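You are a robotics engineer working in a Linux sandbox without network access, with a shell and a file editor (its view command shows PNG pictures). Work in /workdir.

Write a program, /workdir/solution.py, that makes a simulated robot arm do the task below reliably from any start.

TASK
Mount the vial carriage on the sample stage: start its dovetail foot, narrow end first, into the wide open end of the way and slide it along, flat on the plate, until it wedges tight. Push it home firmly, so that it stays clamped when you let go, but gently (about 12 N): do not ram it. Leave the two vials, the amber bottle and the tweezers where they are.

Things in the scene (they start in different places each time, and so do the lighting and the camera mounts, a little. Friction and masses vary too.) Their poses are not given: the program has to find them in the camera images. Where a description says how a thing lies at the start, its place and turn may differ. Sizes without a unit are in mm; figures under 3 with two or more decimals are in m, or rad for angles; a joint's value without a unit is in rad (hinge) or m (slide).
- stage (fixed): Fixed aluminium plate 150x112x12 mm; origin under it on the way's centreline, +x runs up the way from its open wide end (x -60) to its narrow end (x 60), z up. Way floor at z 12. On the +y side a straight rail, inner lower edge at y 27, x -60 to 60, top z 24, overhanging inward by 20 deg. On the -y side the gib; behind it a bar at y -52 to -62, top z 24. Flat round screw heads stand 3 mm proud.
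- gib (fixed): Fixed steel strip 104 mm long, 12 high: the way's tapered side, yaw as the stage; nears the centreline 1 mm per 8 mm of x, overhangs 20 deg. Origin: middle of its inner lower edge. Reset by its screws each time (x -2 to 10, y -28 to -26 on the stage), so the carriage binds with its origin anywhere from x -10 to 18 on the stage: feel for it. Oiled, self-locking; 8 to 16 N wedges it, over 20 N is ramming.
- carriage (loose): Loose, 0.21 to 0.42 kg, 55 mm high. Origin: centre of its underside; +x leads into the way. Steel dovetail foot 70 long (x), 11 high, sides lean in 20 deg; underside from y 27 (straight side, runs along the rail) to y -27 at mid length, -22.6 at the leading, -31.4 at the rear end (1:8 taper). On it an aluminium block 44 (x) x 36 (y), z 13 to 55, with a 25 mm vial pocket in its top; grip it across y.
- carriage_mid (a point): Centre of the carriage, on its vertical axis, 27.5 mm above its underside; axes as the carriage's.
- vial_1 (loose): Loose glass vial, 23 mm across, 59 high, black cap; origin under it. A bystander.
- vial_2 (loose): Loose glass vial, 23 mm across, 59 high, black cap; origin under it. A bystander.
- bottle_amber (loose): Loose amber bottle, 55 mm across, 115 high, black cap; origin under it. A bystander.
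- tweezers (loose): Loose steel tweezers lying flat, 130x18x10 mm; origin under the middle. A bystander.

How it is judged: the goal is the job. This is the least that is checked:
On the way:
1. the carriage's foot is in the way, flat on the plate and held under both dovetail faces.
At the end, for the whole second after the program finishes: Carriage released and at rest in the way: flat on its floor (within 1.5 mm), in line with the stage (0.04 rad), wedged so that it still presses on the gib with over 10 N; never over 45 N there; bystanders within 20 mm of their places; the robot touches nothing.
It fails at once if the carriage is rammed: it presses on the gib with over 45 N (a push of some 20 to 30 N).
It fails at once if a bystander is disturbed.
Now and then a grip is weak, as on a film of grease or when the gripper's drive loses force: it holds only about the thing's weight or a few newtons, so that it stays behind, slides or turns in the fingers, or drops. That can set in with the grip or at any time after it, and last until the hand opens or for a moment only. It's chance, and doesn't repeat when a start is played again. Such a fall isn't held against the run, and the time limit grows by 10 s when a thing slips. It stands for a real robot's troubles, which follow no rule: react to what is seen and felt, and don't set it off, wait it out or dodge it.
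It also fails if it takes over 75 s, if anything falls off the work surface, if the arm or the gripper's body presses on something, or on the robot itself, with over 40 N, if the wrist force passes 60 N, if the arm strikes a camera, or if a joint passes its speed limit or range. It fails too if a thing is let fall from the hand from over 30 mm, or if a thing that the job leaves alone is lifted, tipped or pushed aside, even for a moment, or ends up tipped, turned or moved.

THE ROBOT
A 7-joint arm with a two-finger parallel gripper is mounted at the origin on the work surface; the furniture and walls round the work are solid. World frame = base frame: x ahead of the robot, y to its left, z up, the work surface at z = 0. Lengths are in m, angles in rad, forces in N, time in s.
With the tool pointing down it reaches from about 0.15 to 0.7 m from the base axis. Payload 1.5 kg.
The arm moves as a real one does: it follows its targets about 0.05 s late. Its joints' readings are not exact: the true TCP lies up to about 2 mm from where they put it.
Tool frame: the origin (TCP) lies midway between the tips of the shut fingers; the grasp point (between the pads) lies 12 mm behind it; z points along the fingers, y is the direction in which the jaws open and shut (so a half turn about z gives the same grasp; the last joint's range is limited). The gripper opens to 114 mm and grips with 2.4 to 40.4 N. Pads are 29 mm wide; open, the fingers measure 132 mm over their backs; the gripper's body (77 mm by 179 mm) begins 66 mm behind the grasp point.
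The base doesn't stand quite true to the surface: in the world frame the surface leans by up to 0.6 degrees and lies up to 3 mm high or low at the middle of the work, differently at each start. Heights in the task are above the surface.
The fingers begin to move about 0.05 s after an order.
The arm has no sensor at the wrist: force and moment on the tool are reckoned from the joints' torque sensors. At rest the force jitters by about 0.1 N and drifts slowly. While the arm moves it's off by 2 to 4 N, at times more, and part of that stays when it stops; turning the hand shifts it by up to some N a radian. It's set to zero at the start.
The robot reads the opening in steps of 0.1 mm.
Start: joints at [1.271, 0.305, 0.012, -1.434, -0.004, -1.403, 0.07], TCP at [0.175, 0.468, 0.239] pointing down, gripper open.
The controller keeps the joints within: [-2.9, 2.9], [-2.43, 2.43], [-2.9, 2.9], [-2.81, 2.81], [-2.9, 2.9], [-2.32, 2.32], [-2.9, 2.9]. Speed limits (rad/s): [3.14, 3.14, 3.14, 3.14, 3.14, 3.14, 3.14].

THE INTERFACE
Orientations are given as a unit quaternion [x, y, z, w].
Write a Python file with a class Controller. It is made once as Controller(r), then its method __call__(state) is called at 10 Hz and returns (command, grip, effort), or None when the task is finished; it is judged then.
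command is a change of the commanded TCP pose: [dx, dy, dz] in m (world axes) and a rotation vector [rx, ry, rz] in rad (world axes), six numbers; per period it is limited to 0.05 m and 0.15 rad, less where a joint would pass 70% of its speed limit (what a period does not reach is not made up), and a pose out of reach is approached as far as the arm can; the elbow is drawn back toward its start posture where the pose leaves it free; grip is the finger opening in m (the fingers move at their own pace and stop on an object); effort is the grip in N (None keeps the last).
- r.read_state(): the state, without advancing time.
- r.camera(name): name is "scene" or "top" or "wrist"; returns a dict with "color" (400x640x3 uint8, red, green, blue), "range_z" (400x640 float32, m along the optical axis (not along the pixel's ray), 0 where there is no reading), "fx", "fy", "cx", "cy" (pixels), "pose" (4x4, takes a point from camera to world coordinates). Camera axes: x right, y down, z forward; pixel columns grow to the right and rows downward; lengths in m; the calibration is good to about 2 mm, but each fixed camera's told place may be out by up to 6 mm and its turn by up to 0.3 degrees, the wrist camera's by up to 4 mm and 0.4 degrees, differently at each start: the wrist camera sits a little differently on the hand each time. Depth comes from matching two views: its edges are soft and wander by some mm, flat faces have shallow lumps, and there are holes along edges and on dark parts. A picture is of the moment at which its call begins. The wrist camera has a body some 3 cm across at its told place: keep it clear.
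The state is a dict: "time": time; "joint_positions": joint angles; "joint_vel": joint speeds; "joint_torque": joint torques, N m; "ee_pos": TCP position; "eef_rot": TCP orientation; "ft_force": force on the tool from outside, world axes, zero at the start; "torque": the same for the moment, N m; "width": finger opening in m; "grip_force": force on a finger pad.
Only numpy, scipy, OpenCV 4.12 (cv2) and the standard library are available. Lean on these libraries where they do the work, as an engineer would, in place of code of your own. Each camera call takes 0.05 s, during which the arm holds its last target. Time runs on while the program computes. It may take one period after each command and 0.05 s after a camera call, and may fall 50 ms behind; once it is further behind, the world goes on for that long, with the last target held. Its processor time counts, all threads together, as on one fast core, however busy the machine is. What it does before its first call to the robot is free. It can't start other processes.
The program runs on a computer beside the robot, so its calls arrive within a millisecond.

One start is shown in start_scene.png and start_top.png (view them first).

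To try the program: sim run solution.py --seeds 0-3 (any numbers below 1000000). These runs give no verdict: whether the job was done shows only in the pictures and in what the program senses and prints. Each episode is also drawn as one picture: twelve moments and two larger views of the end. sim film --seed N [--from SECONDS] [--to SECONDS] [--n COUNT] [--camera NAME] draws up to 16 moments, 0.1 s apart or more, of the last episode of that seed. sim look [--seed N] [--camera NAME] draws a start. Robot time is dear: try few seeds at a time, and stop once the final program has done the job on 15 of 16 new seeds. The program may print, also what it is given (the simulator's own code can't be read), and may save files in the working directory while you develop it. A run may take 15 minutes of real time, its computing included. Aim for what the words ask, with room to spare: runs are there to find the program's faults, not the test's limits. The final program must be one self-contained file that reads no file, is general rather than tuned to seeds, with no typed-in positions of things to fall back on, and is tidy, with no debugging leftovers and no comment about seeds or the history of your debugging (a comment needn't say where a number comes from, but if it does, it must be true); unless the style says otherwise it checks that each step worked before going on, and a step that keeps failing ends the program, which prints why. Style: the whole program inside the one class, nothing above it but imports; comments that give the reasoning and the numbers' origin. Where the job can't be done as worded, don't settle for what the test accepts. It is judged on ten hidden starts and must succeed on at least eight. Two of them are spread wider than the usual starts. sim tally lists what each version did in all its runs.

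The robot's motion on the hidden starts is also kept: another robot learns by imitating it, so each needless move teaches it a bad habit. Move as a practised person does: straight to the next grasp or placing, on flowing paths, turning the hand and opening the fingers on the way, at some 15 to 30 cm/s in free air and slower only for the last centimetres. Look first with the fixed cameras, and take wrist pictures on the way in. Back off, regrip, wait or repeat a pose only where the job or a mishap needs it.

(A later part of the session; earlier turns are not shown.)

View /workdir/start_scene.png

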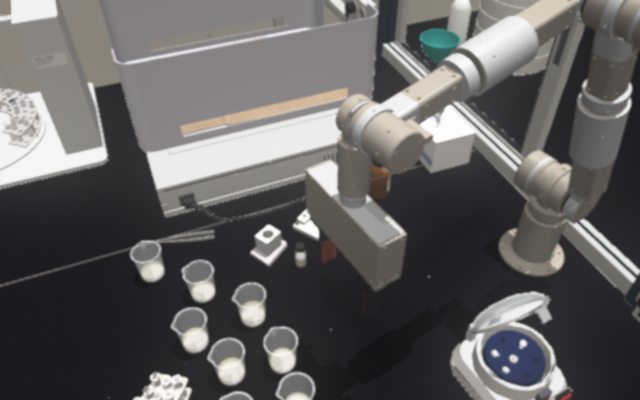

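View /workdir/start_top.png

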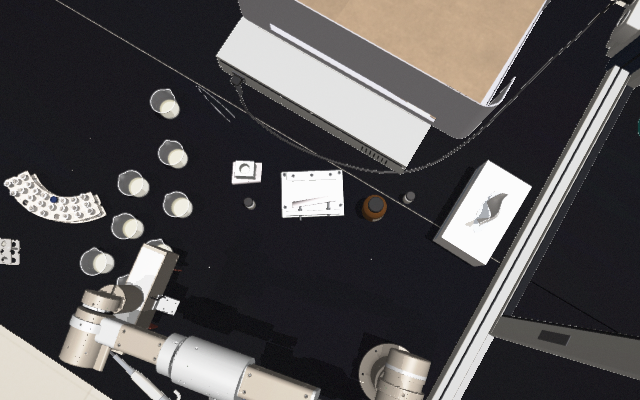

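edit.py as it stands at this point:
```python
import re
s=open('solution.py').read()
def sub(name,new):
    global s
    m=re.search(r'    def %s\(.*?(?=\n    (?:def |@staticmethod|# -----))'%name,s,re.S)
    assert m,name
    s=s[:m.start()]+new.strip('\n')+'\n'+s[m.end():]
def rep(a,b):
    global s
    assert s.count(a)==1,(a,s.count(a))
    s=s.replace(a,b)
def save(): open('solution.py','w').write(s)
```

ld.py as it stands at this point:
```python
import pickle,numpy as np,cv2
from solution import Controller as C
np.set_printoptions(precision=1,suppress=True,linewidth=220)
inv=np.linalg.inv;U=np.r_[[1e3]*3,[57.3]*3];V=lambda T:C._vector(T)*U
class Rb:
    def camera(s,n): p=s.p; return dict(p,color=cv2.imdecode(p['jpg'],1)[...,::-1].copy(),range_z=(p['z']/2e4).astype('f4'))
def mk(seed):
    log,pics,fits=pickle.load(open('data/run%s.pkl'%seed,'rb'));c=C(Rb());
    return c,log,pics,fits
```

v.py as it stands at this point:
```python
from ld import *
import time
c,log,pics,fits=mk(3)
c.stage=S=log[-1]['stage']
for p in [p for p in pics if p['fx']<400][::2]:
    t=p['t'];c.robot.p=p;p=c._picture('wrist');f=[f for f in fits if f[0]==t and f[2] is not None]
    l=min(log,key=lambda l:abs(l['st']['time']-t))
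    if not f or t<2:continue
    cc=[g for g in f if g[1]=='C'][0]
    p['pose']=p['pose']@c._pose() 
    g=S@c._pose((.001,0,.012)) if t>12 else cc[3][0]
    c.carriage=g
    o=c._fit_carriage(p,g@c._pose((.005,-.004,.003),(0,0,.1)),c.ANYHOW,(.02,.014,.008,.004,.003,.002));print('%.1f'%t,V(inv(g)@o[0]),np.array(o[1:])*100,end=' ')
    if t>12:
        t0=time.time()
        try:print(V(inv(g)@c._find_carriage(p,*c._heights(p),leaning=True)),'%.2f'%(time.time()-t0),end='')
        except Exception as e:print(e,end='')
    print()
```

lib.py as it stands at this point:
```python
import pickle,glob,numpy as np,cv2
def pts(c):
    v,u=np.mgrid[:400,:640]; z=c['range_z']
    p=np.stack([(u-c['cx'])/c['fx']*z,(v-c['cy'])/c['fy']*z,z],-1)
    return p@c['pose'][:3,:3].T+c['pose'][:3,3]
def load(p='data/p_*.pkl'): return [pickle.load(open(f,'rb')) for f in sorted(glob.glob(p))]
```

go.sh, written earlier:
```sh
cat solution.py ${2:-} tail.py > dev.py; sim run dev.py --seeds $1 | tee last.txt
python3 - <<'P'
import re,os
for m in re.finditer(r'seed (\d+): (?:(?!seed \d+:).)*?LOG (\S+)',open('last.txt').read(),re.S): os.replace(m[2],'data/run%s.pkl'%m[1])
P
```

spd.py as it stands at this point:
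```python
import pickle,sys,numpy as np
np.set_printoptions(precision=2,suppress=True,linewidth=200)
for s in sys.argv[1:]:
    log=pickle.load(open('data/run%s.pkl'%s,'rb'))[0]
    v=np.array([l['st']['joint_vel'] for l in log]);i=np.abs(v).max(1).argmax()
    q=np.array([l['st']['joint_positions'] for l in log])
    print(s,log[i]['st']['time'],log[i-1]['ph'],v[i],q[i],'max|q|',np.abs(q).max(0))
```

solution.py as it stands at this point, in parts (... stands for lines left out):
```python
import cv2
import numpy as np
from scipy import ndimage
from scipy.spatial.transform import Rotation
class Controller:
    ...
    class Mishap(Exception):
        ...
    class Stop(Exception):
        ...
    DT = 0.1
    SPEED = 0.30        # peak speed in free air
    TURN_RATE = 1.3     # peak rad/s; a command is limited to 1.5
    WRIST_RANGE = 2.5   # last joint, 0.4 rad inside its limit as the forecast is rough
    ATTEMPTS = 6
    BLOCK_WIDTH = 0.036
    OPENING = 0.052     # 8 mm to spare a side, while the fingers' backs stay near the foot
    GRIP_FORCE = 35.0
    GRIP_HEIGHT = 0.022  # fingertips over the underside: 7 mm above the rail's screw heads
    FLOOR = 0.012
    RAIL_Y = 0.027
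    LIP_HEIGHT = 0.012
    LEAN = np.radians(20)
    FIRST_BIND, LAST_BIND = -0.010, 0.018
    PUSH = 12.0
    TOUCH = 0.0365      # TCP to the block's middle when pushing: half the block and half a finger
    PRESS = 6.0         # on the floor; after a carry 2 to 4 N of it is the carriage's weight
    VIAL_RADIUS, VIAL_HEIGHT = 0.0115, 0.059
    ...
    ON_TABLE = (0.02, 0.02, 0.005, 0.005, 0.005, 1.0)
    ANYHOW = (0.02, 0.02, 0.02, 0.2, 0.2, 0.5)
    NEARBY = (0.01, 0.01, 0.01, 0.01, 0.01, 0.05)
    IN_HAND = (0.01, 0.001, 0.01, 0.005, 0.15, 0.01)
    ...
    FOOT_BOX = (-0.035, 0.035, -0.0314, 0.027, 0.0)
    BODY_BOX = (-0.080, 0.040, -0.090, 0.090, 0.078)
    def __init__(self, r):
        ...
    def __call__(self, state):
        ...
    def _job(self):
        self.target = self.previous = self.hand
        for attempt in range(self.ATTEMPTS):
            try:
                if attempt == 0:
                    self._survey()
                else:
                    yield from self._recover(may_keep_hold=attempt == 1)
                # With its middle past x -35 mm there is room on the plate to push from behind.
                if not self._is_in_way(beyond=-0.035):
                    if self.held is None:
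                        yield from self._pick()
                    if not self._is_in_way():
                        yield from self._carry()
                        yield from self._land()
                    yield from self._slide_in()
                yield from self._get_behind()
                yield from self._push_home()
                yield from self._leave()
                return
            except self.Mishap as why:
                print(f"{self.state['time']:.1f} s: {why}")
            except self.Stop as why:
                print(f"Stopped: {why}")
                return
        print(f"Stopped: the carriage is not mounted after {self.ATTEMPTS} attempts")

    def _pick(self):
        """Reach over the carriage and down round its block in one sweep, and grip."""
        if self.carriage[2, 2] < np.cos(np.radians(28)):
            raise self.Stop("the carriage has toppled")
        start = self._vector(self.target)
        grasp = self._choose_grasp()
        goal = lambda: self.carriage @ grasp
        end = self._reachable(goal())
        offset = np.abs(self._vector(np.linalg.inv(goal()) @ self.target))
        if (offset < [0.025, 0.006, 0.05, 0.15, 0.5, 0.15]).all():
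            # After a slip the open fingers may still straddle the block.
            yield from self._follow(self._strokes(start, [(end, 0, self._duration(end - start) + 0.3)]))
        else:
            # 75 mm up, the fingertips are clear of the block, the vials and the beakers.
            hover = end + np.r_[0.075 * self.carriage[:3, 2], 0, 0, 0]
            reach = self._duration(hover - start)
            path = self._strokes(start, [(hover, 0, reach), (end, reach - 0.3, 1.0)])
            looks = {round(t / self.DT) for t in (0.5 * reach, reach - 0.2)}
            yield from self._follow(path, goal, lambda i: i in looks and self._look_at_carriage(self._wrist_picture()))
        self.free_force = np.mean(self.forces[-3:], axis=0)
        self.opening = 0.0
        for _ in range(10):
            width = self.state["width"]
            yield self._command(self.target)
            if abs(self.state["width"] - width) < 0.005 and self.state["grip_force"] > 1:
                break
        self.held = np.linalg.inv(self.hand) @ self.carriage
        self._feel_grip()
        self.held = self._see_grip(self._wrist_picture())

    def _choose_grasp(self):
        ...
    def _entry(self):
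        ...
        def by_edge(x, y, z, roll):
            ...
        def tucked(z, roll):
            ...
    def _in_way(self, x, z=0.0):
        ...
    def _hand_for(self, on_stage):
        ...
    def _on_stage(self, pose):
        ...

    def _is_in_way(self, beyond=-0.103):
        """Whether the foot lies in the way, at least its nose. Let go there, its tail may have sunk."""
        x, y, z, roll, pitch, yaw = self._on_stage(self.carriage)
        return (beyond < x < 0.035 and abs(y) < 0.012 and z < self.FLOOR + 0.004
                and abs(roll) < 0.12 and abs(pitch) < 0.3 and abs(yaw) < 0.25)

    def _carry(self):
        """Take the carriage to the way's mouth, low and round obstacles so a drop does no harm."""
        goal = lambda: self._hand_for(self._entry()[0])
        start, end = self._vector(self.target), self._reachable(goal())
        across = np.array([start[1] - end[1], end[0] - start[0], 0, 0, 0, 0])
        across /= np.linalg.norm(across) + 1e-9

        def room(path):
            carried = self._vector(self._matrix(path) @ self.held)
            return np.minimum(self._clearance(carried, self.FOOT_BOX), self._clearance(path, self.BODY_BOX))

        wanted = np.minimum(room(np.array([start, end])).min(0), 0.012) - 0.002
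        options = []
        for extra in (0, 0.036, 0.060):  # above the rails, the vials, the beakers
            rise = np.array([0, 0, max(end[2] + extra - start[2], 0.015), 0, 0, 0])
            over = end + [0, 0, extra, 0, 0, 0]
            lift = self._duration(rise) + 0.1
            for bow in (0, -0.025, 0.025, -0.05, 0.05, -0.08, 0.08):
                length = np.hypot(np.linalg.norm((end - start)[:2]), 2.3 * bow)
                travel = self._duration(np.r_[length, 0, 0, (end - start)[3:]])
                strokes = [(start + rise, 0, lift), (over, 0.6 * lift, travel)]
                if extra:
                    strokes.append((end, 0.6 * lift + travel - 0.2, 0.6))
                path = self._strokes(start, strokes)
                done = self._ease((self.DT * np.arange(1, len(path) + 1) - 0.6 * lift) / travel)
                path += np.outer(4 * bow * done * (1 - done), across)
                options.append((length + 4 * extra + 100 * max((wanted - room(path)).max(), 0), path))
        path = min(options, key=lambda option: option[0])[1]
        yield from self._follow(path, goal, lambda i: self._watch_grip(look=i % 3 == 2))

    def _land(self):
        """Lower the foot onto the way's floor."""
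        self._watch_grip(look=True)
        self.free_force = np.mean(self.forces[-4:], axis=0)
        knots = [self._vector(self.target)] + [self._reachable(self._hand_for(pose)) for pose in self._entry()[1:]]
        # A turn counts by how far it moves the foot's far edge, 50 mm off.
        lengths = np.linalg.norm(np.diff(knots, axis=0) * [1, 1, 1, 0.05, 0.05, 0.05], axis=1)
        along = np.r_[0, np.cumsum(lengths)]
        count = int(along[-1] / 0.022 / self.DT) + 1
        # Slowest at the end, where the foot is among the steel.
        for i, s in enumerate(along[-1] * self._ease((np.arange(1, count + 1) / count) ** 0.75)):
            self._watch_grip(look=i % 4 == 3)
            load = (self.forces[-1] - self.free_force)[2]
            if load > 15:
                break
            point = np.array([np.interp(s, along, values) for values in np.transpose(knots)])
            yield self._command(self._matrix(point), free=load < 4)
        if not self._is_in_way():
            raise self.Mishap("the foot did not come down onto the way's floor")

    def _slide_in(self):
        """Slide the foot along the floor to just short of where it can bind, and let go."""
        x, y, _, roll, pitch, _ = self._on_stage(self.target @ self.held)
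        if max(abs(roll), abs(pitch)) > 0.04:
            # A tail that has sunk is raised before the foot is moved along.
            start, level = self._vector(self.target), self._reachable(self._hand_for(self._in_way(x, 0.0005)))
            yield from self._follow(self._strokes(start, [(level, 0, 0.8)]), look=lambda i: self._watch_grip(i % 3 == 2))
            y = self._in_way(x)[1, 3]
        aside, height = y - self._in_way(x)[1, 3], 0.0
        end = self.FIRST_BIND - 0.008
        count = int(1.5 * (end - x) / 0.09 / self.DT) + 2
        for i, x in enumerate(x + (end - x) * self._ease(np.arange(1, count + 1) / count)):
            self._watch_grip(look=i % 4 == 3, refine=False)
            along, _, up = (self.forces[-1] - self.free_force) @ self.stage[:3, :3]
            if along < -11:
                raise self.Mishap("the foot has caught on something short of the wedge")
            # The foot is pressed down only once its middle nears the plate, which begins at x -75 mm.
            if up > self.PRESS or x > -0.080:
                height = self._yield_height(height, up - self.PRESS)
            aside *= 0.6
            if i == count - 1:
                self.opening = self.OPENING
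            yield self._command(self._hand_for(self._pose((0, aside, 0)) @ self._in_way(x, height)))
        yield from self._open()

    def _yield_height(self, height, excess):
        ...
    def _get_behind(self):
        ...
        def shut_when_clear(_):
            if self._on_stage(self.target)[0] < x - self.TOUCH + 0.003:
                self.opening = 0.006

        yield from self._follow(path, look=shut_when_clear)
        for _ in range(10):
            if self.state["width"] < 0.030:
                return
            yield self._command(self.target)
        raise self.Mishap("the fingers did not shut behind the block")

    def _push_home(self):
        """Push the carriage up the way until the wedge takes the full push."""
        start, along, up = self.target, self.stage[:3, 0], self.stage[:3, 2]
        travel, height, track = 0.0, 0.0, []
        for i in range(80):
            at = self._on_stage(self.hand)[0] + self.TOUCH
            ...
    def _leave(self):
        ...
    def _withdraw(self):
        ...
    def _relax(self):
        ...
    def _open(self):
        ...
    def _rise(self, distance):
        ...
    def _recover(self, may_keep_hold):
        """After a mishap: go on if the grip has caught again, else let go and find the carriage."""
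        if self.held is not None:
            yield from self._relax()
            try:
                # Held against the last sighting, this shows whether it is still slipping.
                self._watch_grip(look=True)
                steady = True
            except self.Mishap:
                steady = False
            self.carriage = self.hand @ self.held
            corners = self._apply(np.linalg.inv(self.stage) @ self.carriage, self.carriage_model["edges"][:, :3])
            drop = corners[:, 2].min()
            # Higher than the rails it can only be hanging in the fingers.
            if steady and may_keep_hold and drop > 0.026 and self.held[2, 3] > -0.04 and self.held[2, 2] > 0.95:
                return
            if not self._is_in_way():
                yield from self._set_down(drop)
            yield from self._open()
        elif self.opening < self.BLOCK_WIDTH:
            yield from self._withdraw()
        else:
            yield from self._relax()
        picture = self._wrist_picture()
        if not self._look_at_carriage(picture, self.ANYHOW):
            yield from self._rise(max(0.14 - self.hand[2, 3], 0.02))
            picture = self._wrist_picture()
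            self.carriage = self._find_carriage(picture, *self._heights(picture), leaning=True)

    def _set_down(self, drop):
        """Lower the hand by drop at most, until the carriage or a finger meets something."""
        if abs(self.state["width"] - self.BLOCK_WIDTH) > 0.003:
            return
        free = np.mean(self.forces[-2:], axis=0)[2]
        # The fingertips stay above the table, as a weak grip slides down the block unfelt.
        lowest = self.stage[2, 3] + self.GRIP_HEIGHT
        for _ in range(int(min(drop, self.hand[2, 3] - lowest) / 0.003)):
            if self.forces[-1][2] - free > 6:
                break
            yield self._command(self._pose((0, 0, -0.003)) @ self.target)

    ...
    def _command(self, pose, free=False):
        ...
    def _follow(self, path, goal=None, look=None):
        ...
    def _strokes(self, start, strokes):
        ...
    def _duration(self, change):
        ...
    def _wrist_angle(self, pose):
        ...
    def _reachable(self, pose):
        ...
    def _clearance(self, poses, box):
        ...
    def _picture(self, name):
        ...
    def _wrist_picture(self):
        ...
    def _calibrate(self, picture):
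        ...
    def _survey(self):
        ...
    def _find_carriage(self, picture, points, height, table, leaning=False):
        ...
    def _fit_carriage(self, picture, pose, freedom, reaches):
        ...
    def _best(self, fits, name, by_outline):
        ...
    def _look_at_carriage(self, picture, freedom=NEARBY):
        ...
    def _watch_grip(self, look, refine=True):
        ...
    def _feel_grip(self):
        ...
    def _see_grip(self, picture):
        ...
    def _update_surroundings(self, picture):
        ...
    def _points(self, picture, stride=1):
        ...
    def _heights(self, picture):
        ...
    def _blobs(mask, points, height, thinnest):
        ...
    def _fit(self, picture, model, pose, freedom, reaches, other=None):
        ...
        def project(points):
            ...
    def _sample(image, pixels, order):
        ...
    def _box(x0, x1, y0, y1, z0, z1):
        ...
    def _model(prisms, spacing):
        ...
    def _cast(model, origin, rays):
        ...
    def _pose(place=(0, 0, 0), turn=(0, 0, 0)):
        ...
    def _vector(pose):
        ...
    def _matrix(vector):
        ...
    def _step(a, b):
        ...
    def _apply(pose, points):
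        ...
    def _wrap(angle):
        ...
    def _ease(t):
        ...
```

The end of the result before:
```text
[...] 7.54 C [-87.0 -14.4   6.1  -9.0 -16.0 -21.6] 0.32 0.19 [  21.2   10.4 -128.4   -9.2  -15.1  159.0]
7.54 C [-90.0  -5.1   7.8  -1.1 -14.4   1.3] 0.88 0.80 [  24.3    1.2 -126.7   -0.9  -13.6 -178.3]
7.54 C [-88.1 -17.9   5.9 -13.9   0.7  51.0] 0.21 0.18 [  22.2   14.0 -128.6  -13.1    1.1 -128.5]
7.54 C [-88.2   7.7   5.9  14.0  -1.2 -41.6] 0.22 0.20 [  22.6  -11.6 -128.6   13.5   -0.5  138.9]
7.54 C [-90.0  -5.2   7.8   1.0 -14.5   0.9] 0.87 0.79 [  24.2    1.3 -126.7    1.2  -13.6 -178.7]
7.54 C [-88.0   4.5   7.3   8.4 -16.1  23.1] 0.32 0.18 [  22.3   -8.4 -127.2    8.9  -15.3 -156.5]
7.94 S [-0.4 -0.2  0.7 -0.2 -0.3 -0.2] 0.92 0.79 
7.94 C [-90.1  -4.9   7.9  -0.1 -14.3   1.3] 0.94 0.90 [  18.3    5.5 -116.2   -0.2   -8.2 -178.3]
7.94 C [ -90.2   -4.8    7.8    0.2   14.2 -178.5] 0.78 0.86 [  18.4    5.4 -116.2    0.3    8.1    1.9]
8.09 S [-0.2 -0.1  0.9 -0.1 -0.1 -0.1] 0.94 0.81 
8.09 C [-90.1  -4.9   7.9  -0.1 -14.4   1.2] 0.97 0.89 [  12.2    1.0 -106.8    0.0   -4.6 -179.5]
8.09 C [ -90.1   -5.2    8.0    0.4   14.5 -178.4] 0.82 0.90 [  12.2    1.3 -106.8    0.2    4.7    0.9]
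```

```bash
cd /workdir; cat > e5.py <<'E'
from edit import *
rep('''            hover = end + np.r_[0.075 * self.carriage[:3, 2], 0, 0, 0]
            reach = self._duration(hover - start)
            path = self._strokes(start, [(hover, 0, reach), (end, reach - 0.3, 1.0)])
            looks = {round(t / self.DT) for t in (0.5 * reach, reach - 0.2)}
            yield from self._follow(path, goal, lambda i: i in looks and self._look_at_carriage(self._wrist_picture()))
''','''            hover = end + np.r_[0.075 * self.carriage[:3, 2], 0, 0, 0]
            if start[2] < hover[2] - 0.01:
                yield from self._rise(hover[2] - start[2])
                start = self._vector(self.target)
            reach = self._duration(start, hover)
            path = self._strokes(start, [(hover, 0, reach), (end, reach - 0.3, 1.0)])

            def look(i):
                # A picture halts the arm for a moment, so it waits until the reach has slowed.
                if i == round((reach - 0.3) / self.DT) and not self._look_at_carriage(self._wrist_picture()):
                    raise self.Mishap("the carriage is not where it was expected")

            yield from self._follow(path, goal, look)
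''')
import re,edit
edit.s=re.sub(r'_duration\((\w+) - (\w+)\)',r'_duration(\2, \1)',edit.s)
sub('_duration','''
    def _duration(self, start, end, bow=0.0):
        """Time for a stroke, whose peak speed is 1.5 times its mean; short ones go slower."""
        change = end - start
        distance = np.hypot(np.linalg.norm(change[:3]), 2.3 * bow)  # about a bowed path's length
        turn = max(np.linalg.norm(change[3:]), abs(self._wrist_angle(end) - self._wrist_angle(start)))
        return max(1.5 * distance / self.SPEED, 2.4 * np.sqrt(distance), 1.5 * turn / self.TURN_RATE, 0.3)
''')
rep("lift = self._duration(rise) + 0.1","lift = self._duration(start, start + rise) + 0.1")
rep('''                length = np.hypot(np.linalg.norm((end - start)[:2]), 2.3 * bow)
                travel = self._duration(np.r_[length, 0, 0, (end - start)[3:]])
''','''                travel = self._duration(start + rise, over, bow)
''')
rep("options.append((length + 4 * extra + 100 * max((wanted - room(path)).max(), 0), path))","options.append((abs(bow) + 3 * extra + 100 * max((wanted - room(path)).max(), 0), path))")
sub('_entry','''
    def _rearmost(self):
        """The least x at which the carriage can come down with its tail 3.5 mm clear of the vials."""
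        keep_off, back = self.VIAL_RADIUS + 0.0035, -1.0
        for x, y, _ in self.vials:
            aside = max(y - self.RAIL_Y, -0.039 - y, 0)  # the tail spans y -39 to 27 mm at most
            if x < -0.085 and aside < keep_off:
                back = max(back, x + np.sqrt(keep_off ** 2 - aside ** 2) + 0.035)
        return back

    def _entry(self, hook):
        """Carriage poses on the stage, from hovering above the way's mouth to lying in it.

        Normally the nose comes down 5 mm short of the rail. A vial in the run-in leaves no room
        for the tail there. The foot then comes down as far back as the vial allows, and to hook
        is to roll it so that its straight edge goes under the rail's lip before the other edge
        passes the gib's. That gains 2.5 mm; 12 degrees is as much as the gib's height asks for.
        """
        back = self._rearmost()
        # Where the width between the lips allows, the vial gets 3 mm more.
        x = np.clip(back + 0.003, -0.100, max(back, -0.078 if hook else -0.093))
        roll = np.radians(12) * hook
        lip = self.RAIL_Y - self.LIP_HEIGHT * np.tan(self.LEAN)

        def by_edge(x, y, z, roll):
            return self._pose((x, y, self.FLOOR + z), (-roll, 0, 0)) @ self._pose((0, -self.RAIL_Y, 0))

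        def tucked(z, roll):
            return by_edge(x, lip + (self.LIP_HEIGHT - z) * np.tan(self.LEAN - roll), z, roll)

        outside = lip - 0.0025
        poses = [by_edge(max(x - 0.008, back + 0.008), outside, 0.024, roll), by_edge(x, outside, 0.011, roll)]
        if hook:
            poses += [tucked(0.0035, roll), tucked(0.0015, 0.8 * roll), tucked(0.001, 0.5 * roll)]
        return poses + [self._in_way(x, 0.0005)]
''')
rep('''                        yield from self._carry()
                        yield from self._land()
''','''                        # The gib can begin at x -54 mm, which the nose reaches from x -89 mm.
                        # Pictures on the way may yet show the vial nearer.
                        hook = self._rearmost() > -0.093
                        yield from self._carry(hook)
                        yield from self._land(hook or self._rearmost() > -0.090)
''')
rep("def _carry(self):","def _carry(self, hook):")
rep("self._entry()[0]","self._entry(hook)[0]")
rep("def _land(self):","def _land(self, hook):")
rep("self._entry()[1:]","self._entry(hook)[1:]")
rep('''        self._watch_grip(look=True)
        self.free_force''','''        self.free_force''')
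rep("lambda i: self._watch_grip(look=i % 3 == 2))\n","lambda i: self._watch_grip(look=i % 3 == 2))\n        self._watch_grip(look=True)\n")
rep("self._watch_grip(look=i % 4 == 3, refine=False)","self._watch_grip(look=(count - i) % 4 == 2, refine=False)")
rep('''            yield self._command(self.target)
        raise self.Mishap("the fingers did not shut''','''            yield self._command(self.target)
        yield from self._open()
        raise self.Mishap("the fingers did not shut''')
rep("/ 0.003)):","/ 0.002)):")
rep("self._pose((0, 0, -0.003))","self._pose((0, 0, -0.002))")
save()
E
python3 e5.py; for s in 8 24 32-33; do bash go.sh $s pull.py| grep -v -E "drawn|LOG|printed|^. run"; done; python3 spd.py 8 24 32 33
cat > defl.py <<'E'
import pickle,sys,numpy as np
from solution import Controller as C
for s in sys.argv[1:]:
    log=pickle.load(open('data/run%s.pkl'%s,'rb'))[0]
    r=[(a,b) for a,b in zip(log,log[1:]) if a['ph'][:1]==['_push_home']];S=r[0][0]['stage']
    e=np.array([(a['target'][:3,3]-b['hand'][:3,3])@S[:3,0] for a,b in r])*1e3;F=np.array([b['st']['ft_force']@S[:3,:3] for a,b in r])
    k=np.argmax(e>6);lag=np.median(e[:k]);f0=np.median(F[:k],0)
    # least gap between carriage and any vial
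    c=C(None);g=1
    for l in log:
        if l['held'] is not None and l['ph'][:1]!=['_leave']:
            T=np.linalg.inv(l['stage'])@l['hand']@l['held']
            if T[2,3]<.062:
                for v in log[-1]['vials']:
                    q=c._apply(np.linalg.inv(T),np.r_[v[:2],T[2,3]]);g=min(g,np.hypot(max(abs(q[0])-.035,0),max(q[1]-.027,-.027+np.clip(q[0],-.035,.035)/8-q[1],0))-.0115)
    zc=max((np.linalg.inv(l['stage'])@l['car'])[2,3] for l in log)
    print(s,'lag %.1f defl %.1f'%(lag,e[-1]-lag),'dF',(F[-2:].mean(0)-f0).round(1),'vialgap %.1f'%(g*1e3),'top %.0f'%(zc*1e3),'cpu %.0f'%(max(l['cpu'] for l in log[1:])*1e3))
E
python3 defl.py 0 28 4 5 6 7 8 24 32 33
```

```text
seed 8: ran (16.66 s, 0.16 s of it while the program computed)
  peaks (forces smoothed over 0.04 s; joint_speed as a share of its limit): {'wrist_N': 12.02, 'joint_speed': 0.4}
    Wedged at x 10.7 mm with 11.2 N
    end [ 9.5 -0.3 11.9  0.4  0.1  0. ] t 11.9
    back-push N/mm 0.7/3.1 0.5/1.8 1.1/0.7 0.6/-0.4 0.4/-0.5 1.3/-0.6 3.5/-0.6 2.6/-0.6 4.1/-0.7 6.6/-0.7 8.0/-0.8 0.1/-3.8 -2.0/-16.0
seed 24: ran (18.01 s, 0.16 s of it while the program computed)
  peaks (forces smoothed over 0.04 s; joint_speed as a share of its limit): {'wrist_N': 12.29, 'joint_speed': 0.55}
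    Wedged at x 3.5 mm with 11.1 N
    end [ 3.4 -0.2 12.1 -0.2 -0.1  0.2] t 13.3
    back-push N/mm -0.1/3.4 -0.0/2.0 0.8/0.7 1.6/-0.5 1.9/-1.2 1.3/-1.1 2.3/-1.2 4.6/-1.2 4.2/-1.2 6.9/-1.3 8.6/-1.4 9.9/-1.4 1.4/-8.8
seed 32: ran (18.77 s, 0.17 s of it while the program computed)
  peaks (forces smoothed over 0.04 s; joint_speed as a share of its limit): {'wrist_N': 11.12, 'joint_speed': 0.43}
    Wedged at x -0.8 mm with 12.2 N
    end [-1.1  0.3 12.2  0.2  0.   0.2] t 13.9
    back-push N/mm 0.0/3.4 -0.6/2.0 -0.2/0.7 -0.2/-0.4 0.7/-1.0 1.0/-1.0 3.0/-1.0 3.9/-1.1 4.3/-1.1 6.5/-1.2 8.1/-1.2 9.3/-1.2 3.2/-5.9 -1.3/-16.8
seed 33: ran (20.36 s, 0.21 s of it while the program computed)
  peaks (forces smoothed over 0.04 s; joint_speed as a share of its limit): {'wrist_N': 11.62, 'joint_speed': 0.41}
    Wedged at x 7.8 mm with 11.4 N
    end [ 7.8  0.4 11.8  0.3 -0.3  0.8] t 15.6
    back-push N/mm 0.0/3.6 0.6/2.1 0.5/0.8 2.2/-0.4 2.1/-1.4 2.2/-1.4 2.4/-1.4 2.6/-1.4 3.5/-1.5 5.6/-1.5 8.0/-1.6 2.4/-4.6 -1.5/-15.8
8 1.0583 ['_pick'] [-0.53  0.23  0.01 -0.04 -0.04  0.28 -1.24] [ 1.02  0.38  0.   -1.51 -0.   -1.25 -0.55] max|q| [1.27 0.64 0.09 1.93 0.15 1.4  1.53]
24 4.5583 ['_carry'] [-0.34 -0.12  0.33 -0.17  0.12 -0.11 -1.57] [ 0.59  0.49  0.08 -1.66  0.05 -0.98  0.09] max|q| [1.27 0.67 0.28 2.04 0.16 1.4  1.22]
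32 5.175 ['_carry'] [ 0.07  0.07 -0.2   0.01  0.13 -0.11  1.29] [ 0.9   0.7  -0.23 -1.33  0.12 -1.17  1.03] max|q| [1.27 0.76 0.32 1.92 0.31 1.4  2.41]
33 6.2083 ['_carry'] [ 0.1   0.07 -0.16  0.07  0.13 -0.18  1.19] [ 0.93  0.66 -0.32 -1.45  0.13 -1.12  0.62] max|q| [1.27 0.71 0.39 1.99 0.36 1.4  2.42]
0 lag 2.1 defl 12.9 dF [-10.8   0.8   1.3] vialgap 3.9 top 45 cpu 56
28 lag 2.2 defl 11.0 dF [-11.    2.1  -1.7] vialgap 8.7 top 44 cpu 40
4 lag 1.9 defl 11.1 dF [-11.    2.5  -0.9] vialgap 21.7 top 41 cpu 41
5 lag 2.9 defl 9.9 dF [-10.6   0.1  -0.4] vialgap 29.5 top 38 cpu 44
6 lag 2.7 defl 11.0 dF [-10.8   0.4   0.9] vialgap 33.1 top 39 cpu 42
7 lag 2.5 defl 14.4 dF [-10.9   1.    0.6] vialgap 34.2 top 38 cpu 91
8 lag 1.7 defl 9.9 dF [-10.6  -0.7   2.6] vialgap 4.3 top 76 cpu 35
24 lag 2.1 defl 13.3 dF [-11.2   1.4   0.8] vialgap 3.7 top 44 cpu 42
32 lag 2.4 defl 10.9 dF [-11.4   1.5   0.2] vialgap 3.1 top 46 cpu 45
33 lag 2.1 defl 11.8 dF [-10.9   1.8   0.4] vialgap 3.2 top 46 cpu 67
```

```bash
cd /workdir; cat > v.py <<'E'
from ld import *
from scipy.spatial.transform import Rotation
for s in (28,0,24,32,33,8):
    c,log,pics,fits=mk(s);last=None;print(s,end=': ')
    for l in log:
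        v=l['vials'];v=(v[(v[:,0]<0)&(v[:,0]>-.16)][:,:2]*1e3).round(1).tolist()
        if v!=last: print('%.1f'%l['st']['time'],v,end=' ')
        last=v
    print()
class R2:
    def camera(s,n): c0.robot.p=pics[0 if n=='wrist' else 1];return c0.robot.camera(n)
c0=c;c=C(R2());c.state=log[0]['st'];c.hand=log[0]['hand'];c._survey()
l=[l for l in log if l['ph'][:1]==['_carry']][0]
c.state=l['st'];c.hand=c.target=l['hand'];c.held=l['held'];c.stage=l['stage'];c.vials=l['vials'];print(c._rearmost())
src=open('solution.py').read()
import sys
def tr(f,e,a):
    if f.f_code.co_name=='_carry':
        def t(f,e,a):
            if 'options.append' in src.split('\n')[f.f_lineno-1] and e=='line':
                L=f.f_locals;d=L['wanted']-L['room'](L['path']);i,j=np.unravel_index(d.argmax(),d.shape);n=len(c.clutter)
                print(L['extra'],L['bow'],'%.1f'%(d.max()*1e3),i,len(d),c.clutter[j]*1e3 if j<n else ('vial',c.vials[j-d.shape[1]]*1e3) if j>=d.shape[1]-len(c.vials) else 'stage')
            return t
        return t
c.forces=[np.zeros(3)];c.previous=c.target
sys.settrace(tr);next(c._carry(False));sys.settrace(None)
E
python3 v.py
```

```text
28: 0.0 [[-115.3, 11.6]] 1.2 [[-120.1, 11.8]] 2.0 [[-119.6, 11.1]] 6.5 [[-114.6, 12.4]] 6.8 [[-110.2, 11.9]] 7.3 [[-106.3, 9.9]] 13.1 [[-119.8, 12.6]] 
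0: 0.0 [[-121.3, -34.6]] 14.5 [[-122.0, -31.8]] 
24: 0.0 [[-135.6, -6.8]] 4.7 [[-134.8, -6.8]] 5.0 [[-135.9, -6.9]] 5.4 [[-134.9, -6.8]] 5.7 [[-135.3, -6.4]] 6.0 [[-134.9, -6.6]] 6.3 [[-134.8, -6.4]] 6.8 [[-135.0, -6.4]] 7.7 [[-134.8, -5.9]] 13.3 [[-135.4, -6.0]] 
32: 0.0 [[-126.5, -14.6]] 5.0 [[-125.3, -13.9]] 6.1 [[-127.1, -16.1]] 6.4 [[-128.4, -16.0]] 6.9 [[-128.0, -16.4]] 
33: 0.0 [[-115.5, -40.7]] 1.9 [[-117.1, -39.8]] 4.0 [[-116.5, -39.8]] 4.3 [[-116.2, -39.9]] 4.7 [[-115.9, -40.2]] 5.0 [[-116.1, -40.8]] 
8: 0.0 [[-145.7, 1.8]] 3.2 [[-143.3, 4.1]] 3.9 [[-145.7, 7.2]] 4.2 [[-144.8, 5.4]] 4.6 [[-143.9, 4.9]] 4.9 [[-144.4, 4.9]] 5.3 [[-144.3, 4.9]] 5.7 [[-144.2, 4.7]] 6.2 [[-144.6, 5.0]] 11.9 [[-144.8, 4.7]] 
-0.09574448730872773
0 0 21.1 7 12 ('vial', array([-145.7,    1.8,    1.7]))
0 -0.025 21.1 6 12 ('vial', array([-145.7,    1.8,    1.7]))
0 0.025 10.4 7 12 ('vial', array([-145.7,    1.8,    1.7]))
0 -0.05 21.1 6 14 ('vial', array([-145.7,    1.8,    1.7]))
0 0.05 1.0 9 14 stage
0 -0.08 21.1 11 15 ('vial', array([-145.7,    1.8,    1.7]))
0 0.08 1.1 10 15 stage
0.036 0 -0.8 11 17 ('vial', array([-145.7,    1.8,    1.7]))
0.036 -0.025 0.5 11 18 ('vial', array([-145.7,    1.8,    1.7]))
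0.036 0.025 -1.2 11 18 ('vial', array([-145.7,    1.8,    1.7]))
0.036 -0.05 0.0 12 19 ('vial', array([-145.7,    1.8,    1.7]))
0.036 0.05 -2.0 14 19 ('vial', array([-145.7,    1.8,    1.7]))
0.036 -0.08 1.0 14 20 ('vial', array([-145.7,    1.8,    1.7]))
0.036 0.08 -2.0 15 20 ('vial', array([-145.7,    1.8,    1.7]))
0.06 0 -2.0 13 18 ('vial', array([-145.7,    1.8,    1.7]))
0.06 -0.025 -2.0 14 18 ('vial', array([-145.7,    1.8,    1.7]))
0.06 0.025 -2.0 14 18 ('vial', array([-145.7,    1.8,    1.7]))
0.06 -0.05 -2.0 15 19 ('vial', array([-145.7,    1.8,    1.7]))
0.06 0.05 -2.0 15 19 ('vial', array([-145.7,    1.8,    1.7]))
0.06 -0.08 -2.0 16 21 ('vial', array([-145.7,    1.8,    1.7]))
0.06 0.08 -2.0 16 21 ('vial', array([-145.7,    1.8,    1.7]))
```

```bash
cd /workdir; cat > v.py <<'E'
from ld import *
from lib import load
from scipy.spatial.transform import Rotation
class R2:
    def camera(s,n): c0.robot.p=s.p[n];return c0.robot.camera(n)
for s in (28,0,24,32,33,8):
    c0,log,pics,fits=mk(s);r=R2();c=C(r);r.p=dict(wrist=pics[0],top=pics[1]);c.state=log[0]['st'];c.hand=log[0]['hand'];c._look_at_carriage=lambda p:0;c._survey()
    v=c.vials;v=v[(v[:,0]<0)&(v[:,0]>-.16)][0];print(s,'top',v[:2]*1e3)
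    for p in pics:
        if p['fx']>400 or p['t']>log[-1]['st']['time']-3:continue
        r.p['wrist']=p;q=c._wrist_picture();l=min(log,key=lambda l:abs(l['st']['time']-p['t']));S=l['stage']
        P=c._apply(inv(S),c._points(q));h=np.where(q['range_z']>0,P[...,2],0);o=''
        for lo in (.047,.051,.054):
          o+=' | '
          for ce,sz,_,top in c._blobs(h>lo,P,h,3):
            if np.linalg.norm(ce-v[:2])<.02 and max(sz)<.04:o+='%s %s %.0f'%(np.array(ce)*1e3,np.array(sz)*1e3,top*1e3)
        if len(o)>12:print('  %.1f'%p['t'],o)
E
python3 v.py
```

```text
28 top [-115.3   11.6]
  0.0  | [-119.5   12.2] [24.1 18.6] 61 | [-119.3   12. ] [24.1 17.5] 61 | [-119.7   11. ] [22.2 16.3] 61
  1.2  | [-119.5   11.6] [21.4 19.8] 61 | [-120.    11.8] [20.2 19.1] 61 | [-119.7   11.7] [19.5 18.5] 61
  2.0  | [-121.     8.8] [31.5 20.7] 61 | [-119.6   11.2] [25.7 20.6] 61 | [-119.5   12. ] [24.5 19.2] 61
  13.1  | [-121.5   12.6] [27.4 20.4] 61 | [-119.8   12.7] [20.  23.3] 61 | [-119.2   12.4] [21.5 18.4] 61
0 top [-121.3  -34.6]
  0.0  | [-120.2  -29.4] [30.6 19.7] 61 | [-121.   -30.8] [27.6 18.6] 61 | [-122.2  -32.5] [23.6 17.3] 61
  1.2  | [-120.8  -32. ] [26.3 20. ] 61 | [-122.   -33.1] [23.2 16.7] 61 | [-122.5  -32.9] [16.7 22. ] 61
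  14.5  | [-123.6  -32.5] [27.1 19.7] 60 | [-122.   -31.9] [21.  23.5] 60 | [-120.9  -31.9] [21.5 17.8] 60
24 top [-133.9   -6. ]
  0.0  | [-134.1   -5.8] [28.5 21.1] 61 | [-135.4   -6.7] [22.5 21.7] 61 | [-136.2   -6.4] [24. 19.] 61
  1.6  | [-135.2   -8.1] [26.7 19.2] 61 | [-135.4   -7.4] [25.3 18.8] 61 | [-135.1   -5.8] [21.5 17.8] 61
  4.7  | [-134.8   -8.5] [28.8 20. ] 60 | [-134.7   -6.9] [25.1 19.7] 60 | [-134.6   -5.6] [20.7 20. ] 60
  5.0  | [-136.2   -8.7] [28.7 21.3] 61 | [-135.8   -6.9] [25.1 20.3] 61 | [-135.4   -5.9] [20.2 22. ] 61
  5.4  | [-134.7   -7.6] [25.9 21.3] 61 | [-134.8   -6.8] [20.2 24.2] 61 | [-135.1   -5.3] [20.1 21.2] 61
  5.7  | [-134.9   -7.5] [20.2 23.2] 60 | [-135.2   -6.4] [19.1 21.1] 60 | [-135.4   -6.4] [18.6 20.5] 60
  6.0  | [-134.7   -7. ] [21.7 22.7] 60 | [-134.8   -6.6] [20.  22.2] 60 | [-134.7   -6.1] [19.2 20.8] 60
  6.3  | [-134.7   -7. ] [21.8 21.3] 59 | [-134.8   -6.4] [20.3 21.3] 59 | [-135.2   -6. ] [19.3 20. ] 59
  6.8  | [-134.5   -6.9] [21.  23.5] 60 | [-134.9   -6.5] [20.3 22.4] 60 | [-135.7   -6.1] [20.3 19.5] 60
  7.2  | [-134.6   -7.2] [22.4 22.8] 60 | [-135.1   -6.2] [20.4 22.5] 60 | [-135.4   -6.4] [20.2 20.9] 60
  7.7  | [-134.7   -5.8] [21.5 22.9] 60 | [-134.7   -5.9] [21.7 20.8] 60 | [-135.4   -5.7] [20.5 19.9] 60
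  8.2  | [-134.8   -5.8] [22.5 21.6] 60 | [-134.8   -5.8] [19.8 21.9] 60 | [-135.3   -6.1] [20.8 19.4] 60
  8.7  | [-135.3   -5.5] [20.7 20.9] 60 | [-135.6   -5.8] [20.2 20.3] 60 | [-135.5   -5.8] [20.  19.7] 60
  9.1  | [-136.7   -5.8] [20.8 23.4] 60 | [-135.9   -5.9] [20.4 21.9] 60 | [-135.5   -6.2] [19.6 20.9] 60
  13.3  | [-135.3   -6.1] [20.3 20.8] 61 | [-135.2   -6. ] [20.  20.3] 61 | [-135.6   -5.8] [19.4 19.5] 61
32 top [-125.6  -17.8]
  0.0  | [-125.9  -13.2] [27.  20.4] 61 | [-126.8  -15. ] [23.7 20.5] 61 | [-127.3  -15.5] [20.5 19.5] 61
  1.6  | [-125.6  -16.6] [20.5 24.2] 60 | [-126.3  -16.2] [18.6 22.5] 60 | [-127.3  -16.1] [18.3 20.3] 60
  4.3  | [-123.    -6.1] [1.6 7.7] 55 | [-124.7   -5.2] [1.5 4. ] 55 | 
  13.9  | [-128.8  -15.9] [26.7 19. ] 61 | [-127.6  -15.7] [24.1 18.7] 61 | [-126.5  -15. ] [16.9 21.6] 61
33 top [-115.5  -40.7]
  0.0  | [-115.5  -37.1] [27.4 20.3] 61 | [-116.8  -37.8] [24.3 18.7] 61 | [-118.5  -38.9] [20.2 18.8] 61
  1.9  | [-115.7  -41.1] [20.5 26.5] 60 | [-116.7  -39.7] [19.6 22.7] 60 | [-117.   -39.3] [19.1 21.6] 60
  3.4  | [-115.5  -42.3] [21.4 32.4] 60 | [-116.9  -37.8] [22.1 23.3] 60 | [-117.1  -36.4] [19.4 22.6] 60
  3.6  | [-115.7  -41.9] [21.9 33.3] 60 | [-116.7  -39.8] [20.9 28.9] 60 | [-117.5  -38.1] [20.3 23.9] 60
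  4.0  | [-115.6  -41.4] [20.8 31.2] 61 | [-116.7  -39.8] [20.3 26.6] 61 | [-116.7  -38.5] [19.4 24.6] 61
  4.3  | [-115.3  -41.8] [21.1 31.9] 61 | [-116.   -39.9] [20.1 27.8] 61 | [-117.1  -38.9] [20.4 23.9] 61
  4.7  | [-114.7  -42. ] [21.5 30.9] 60 | [-116.   -40.1] [20.3 26.6] 60 | [-116.3  -38.6] [21.  22.7] 60
  5.0  | [-114.9  -43.1] [20.9 30.8] 61 | [-115.6  -40.3] [19.8 24.5] 61 | [-115.8  -40. ] [19.6 23.6] 61
  5.4  | [-115.3  -42.2] [20.5 29.5] 60 | [-115.4  -41.2] [20.2 27.3] 60 | [-115.9  -39.8] [19.  24.5] 60
8 top [-145.7    1.8]
  0.0  | [-142.5    5.8] [28.5 17.8] 61 | [-144.3    5.1] [24.5 17.4] 61 | [-145.     4.5] [22.7 16.5] 61
  2.9  | [-141.4    3.7] [20.8 30.8] 60 | [-143.9    4.3] [19.5 25.7] 60 | [-145.1    4.9] [19.2 22.7] 60
  3.2  | [-141.6    3.6] [21.1 30.2] 60 | [-143.4    4.1] [20.2 26.5] 60 | [-144.4    4.5] [19.6 23.2] 60
  3.5  | [-143.2    4.3] [19.3 28.1] 60 | [-144.4    4.7] [18.2 25.6] 60 | [-145.4    4.8] [19.1 21.5] 60
  4.2  | [-144.     6.3] [21.1 20. ] 60 | [-144.8    5.6] [20.  19.6] 60 | [-144.7    6.1] [19.6 18. ] 60
  4.6  | [-144.     5.2] [21.7 20.8] 61 | [-143.9    5.1] [19.7 21.4] 61 | [-144.1    5.1] [19.7 20.9] 61
  4.9  | [-143.8    5.5] [22.2 21.7] 61 | [-144.3    5.1] [21.5 20. ] 61 | [-144.7    4.9] [20.6 19.8] 61
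  5.3  | [-143.9    5.3] [22.5 20.7] 61 | [-144.2    5. ] [21.6 20.2] 61 | [-144.8    4.6] [20.  19.4] 61
  5.7  | [-143.3    5.8] [23.3 21.2] 61 | [-144.2    5.3] [21.4 20.7] 61 | [-144.5    4.6] [21.  19.4] 61
  6.2  | [-143.6    5.5] [23.1 20.9] 61 | [-144.6    5.1] [21.2 20.3] 61 | [-144.4    5.1] [20.5 19.6] 61
  6.3  | [-143.5    5.5] [23.2 20.8] 61 | [-144.1    4.9] [21.8 20. ] 61 | [-144.9    4.9] [20.  19.8] 61
  6.8  | [-144.     5.7] [22.5 21.5] 61 | [-144.2    5.2] [21.1 20.5] 61 | [-144.5    5.2] [20.3 19.8] 61
  7.2  | [-144.8    5.6] [21.2 22.2] 61 | [-144.8    5.4] [21.  20.9] 61 | [-144.5    5.1] [19.8 20.4] 61
  7.7  | [-141.5    5.7] [21.7 16.1] 61 | [-141.5    5.3] [20.9 16.1] 61 | [-141.1    5.6] [15.1 21. ] 61
  11.9  | [-144.9    5.1] [21.  20.9] 62 | [-144.6    5.1] [20.2 19.9] 62 | [-144.5    4.8] [19.7 18.7] 62
```

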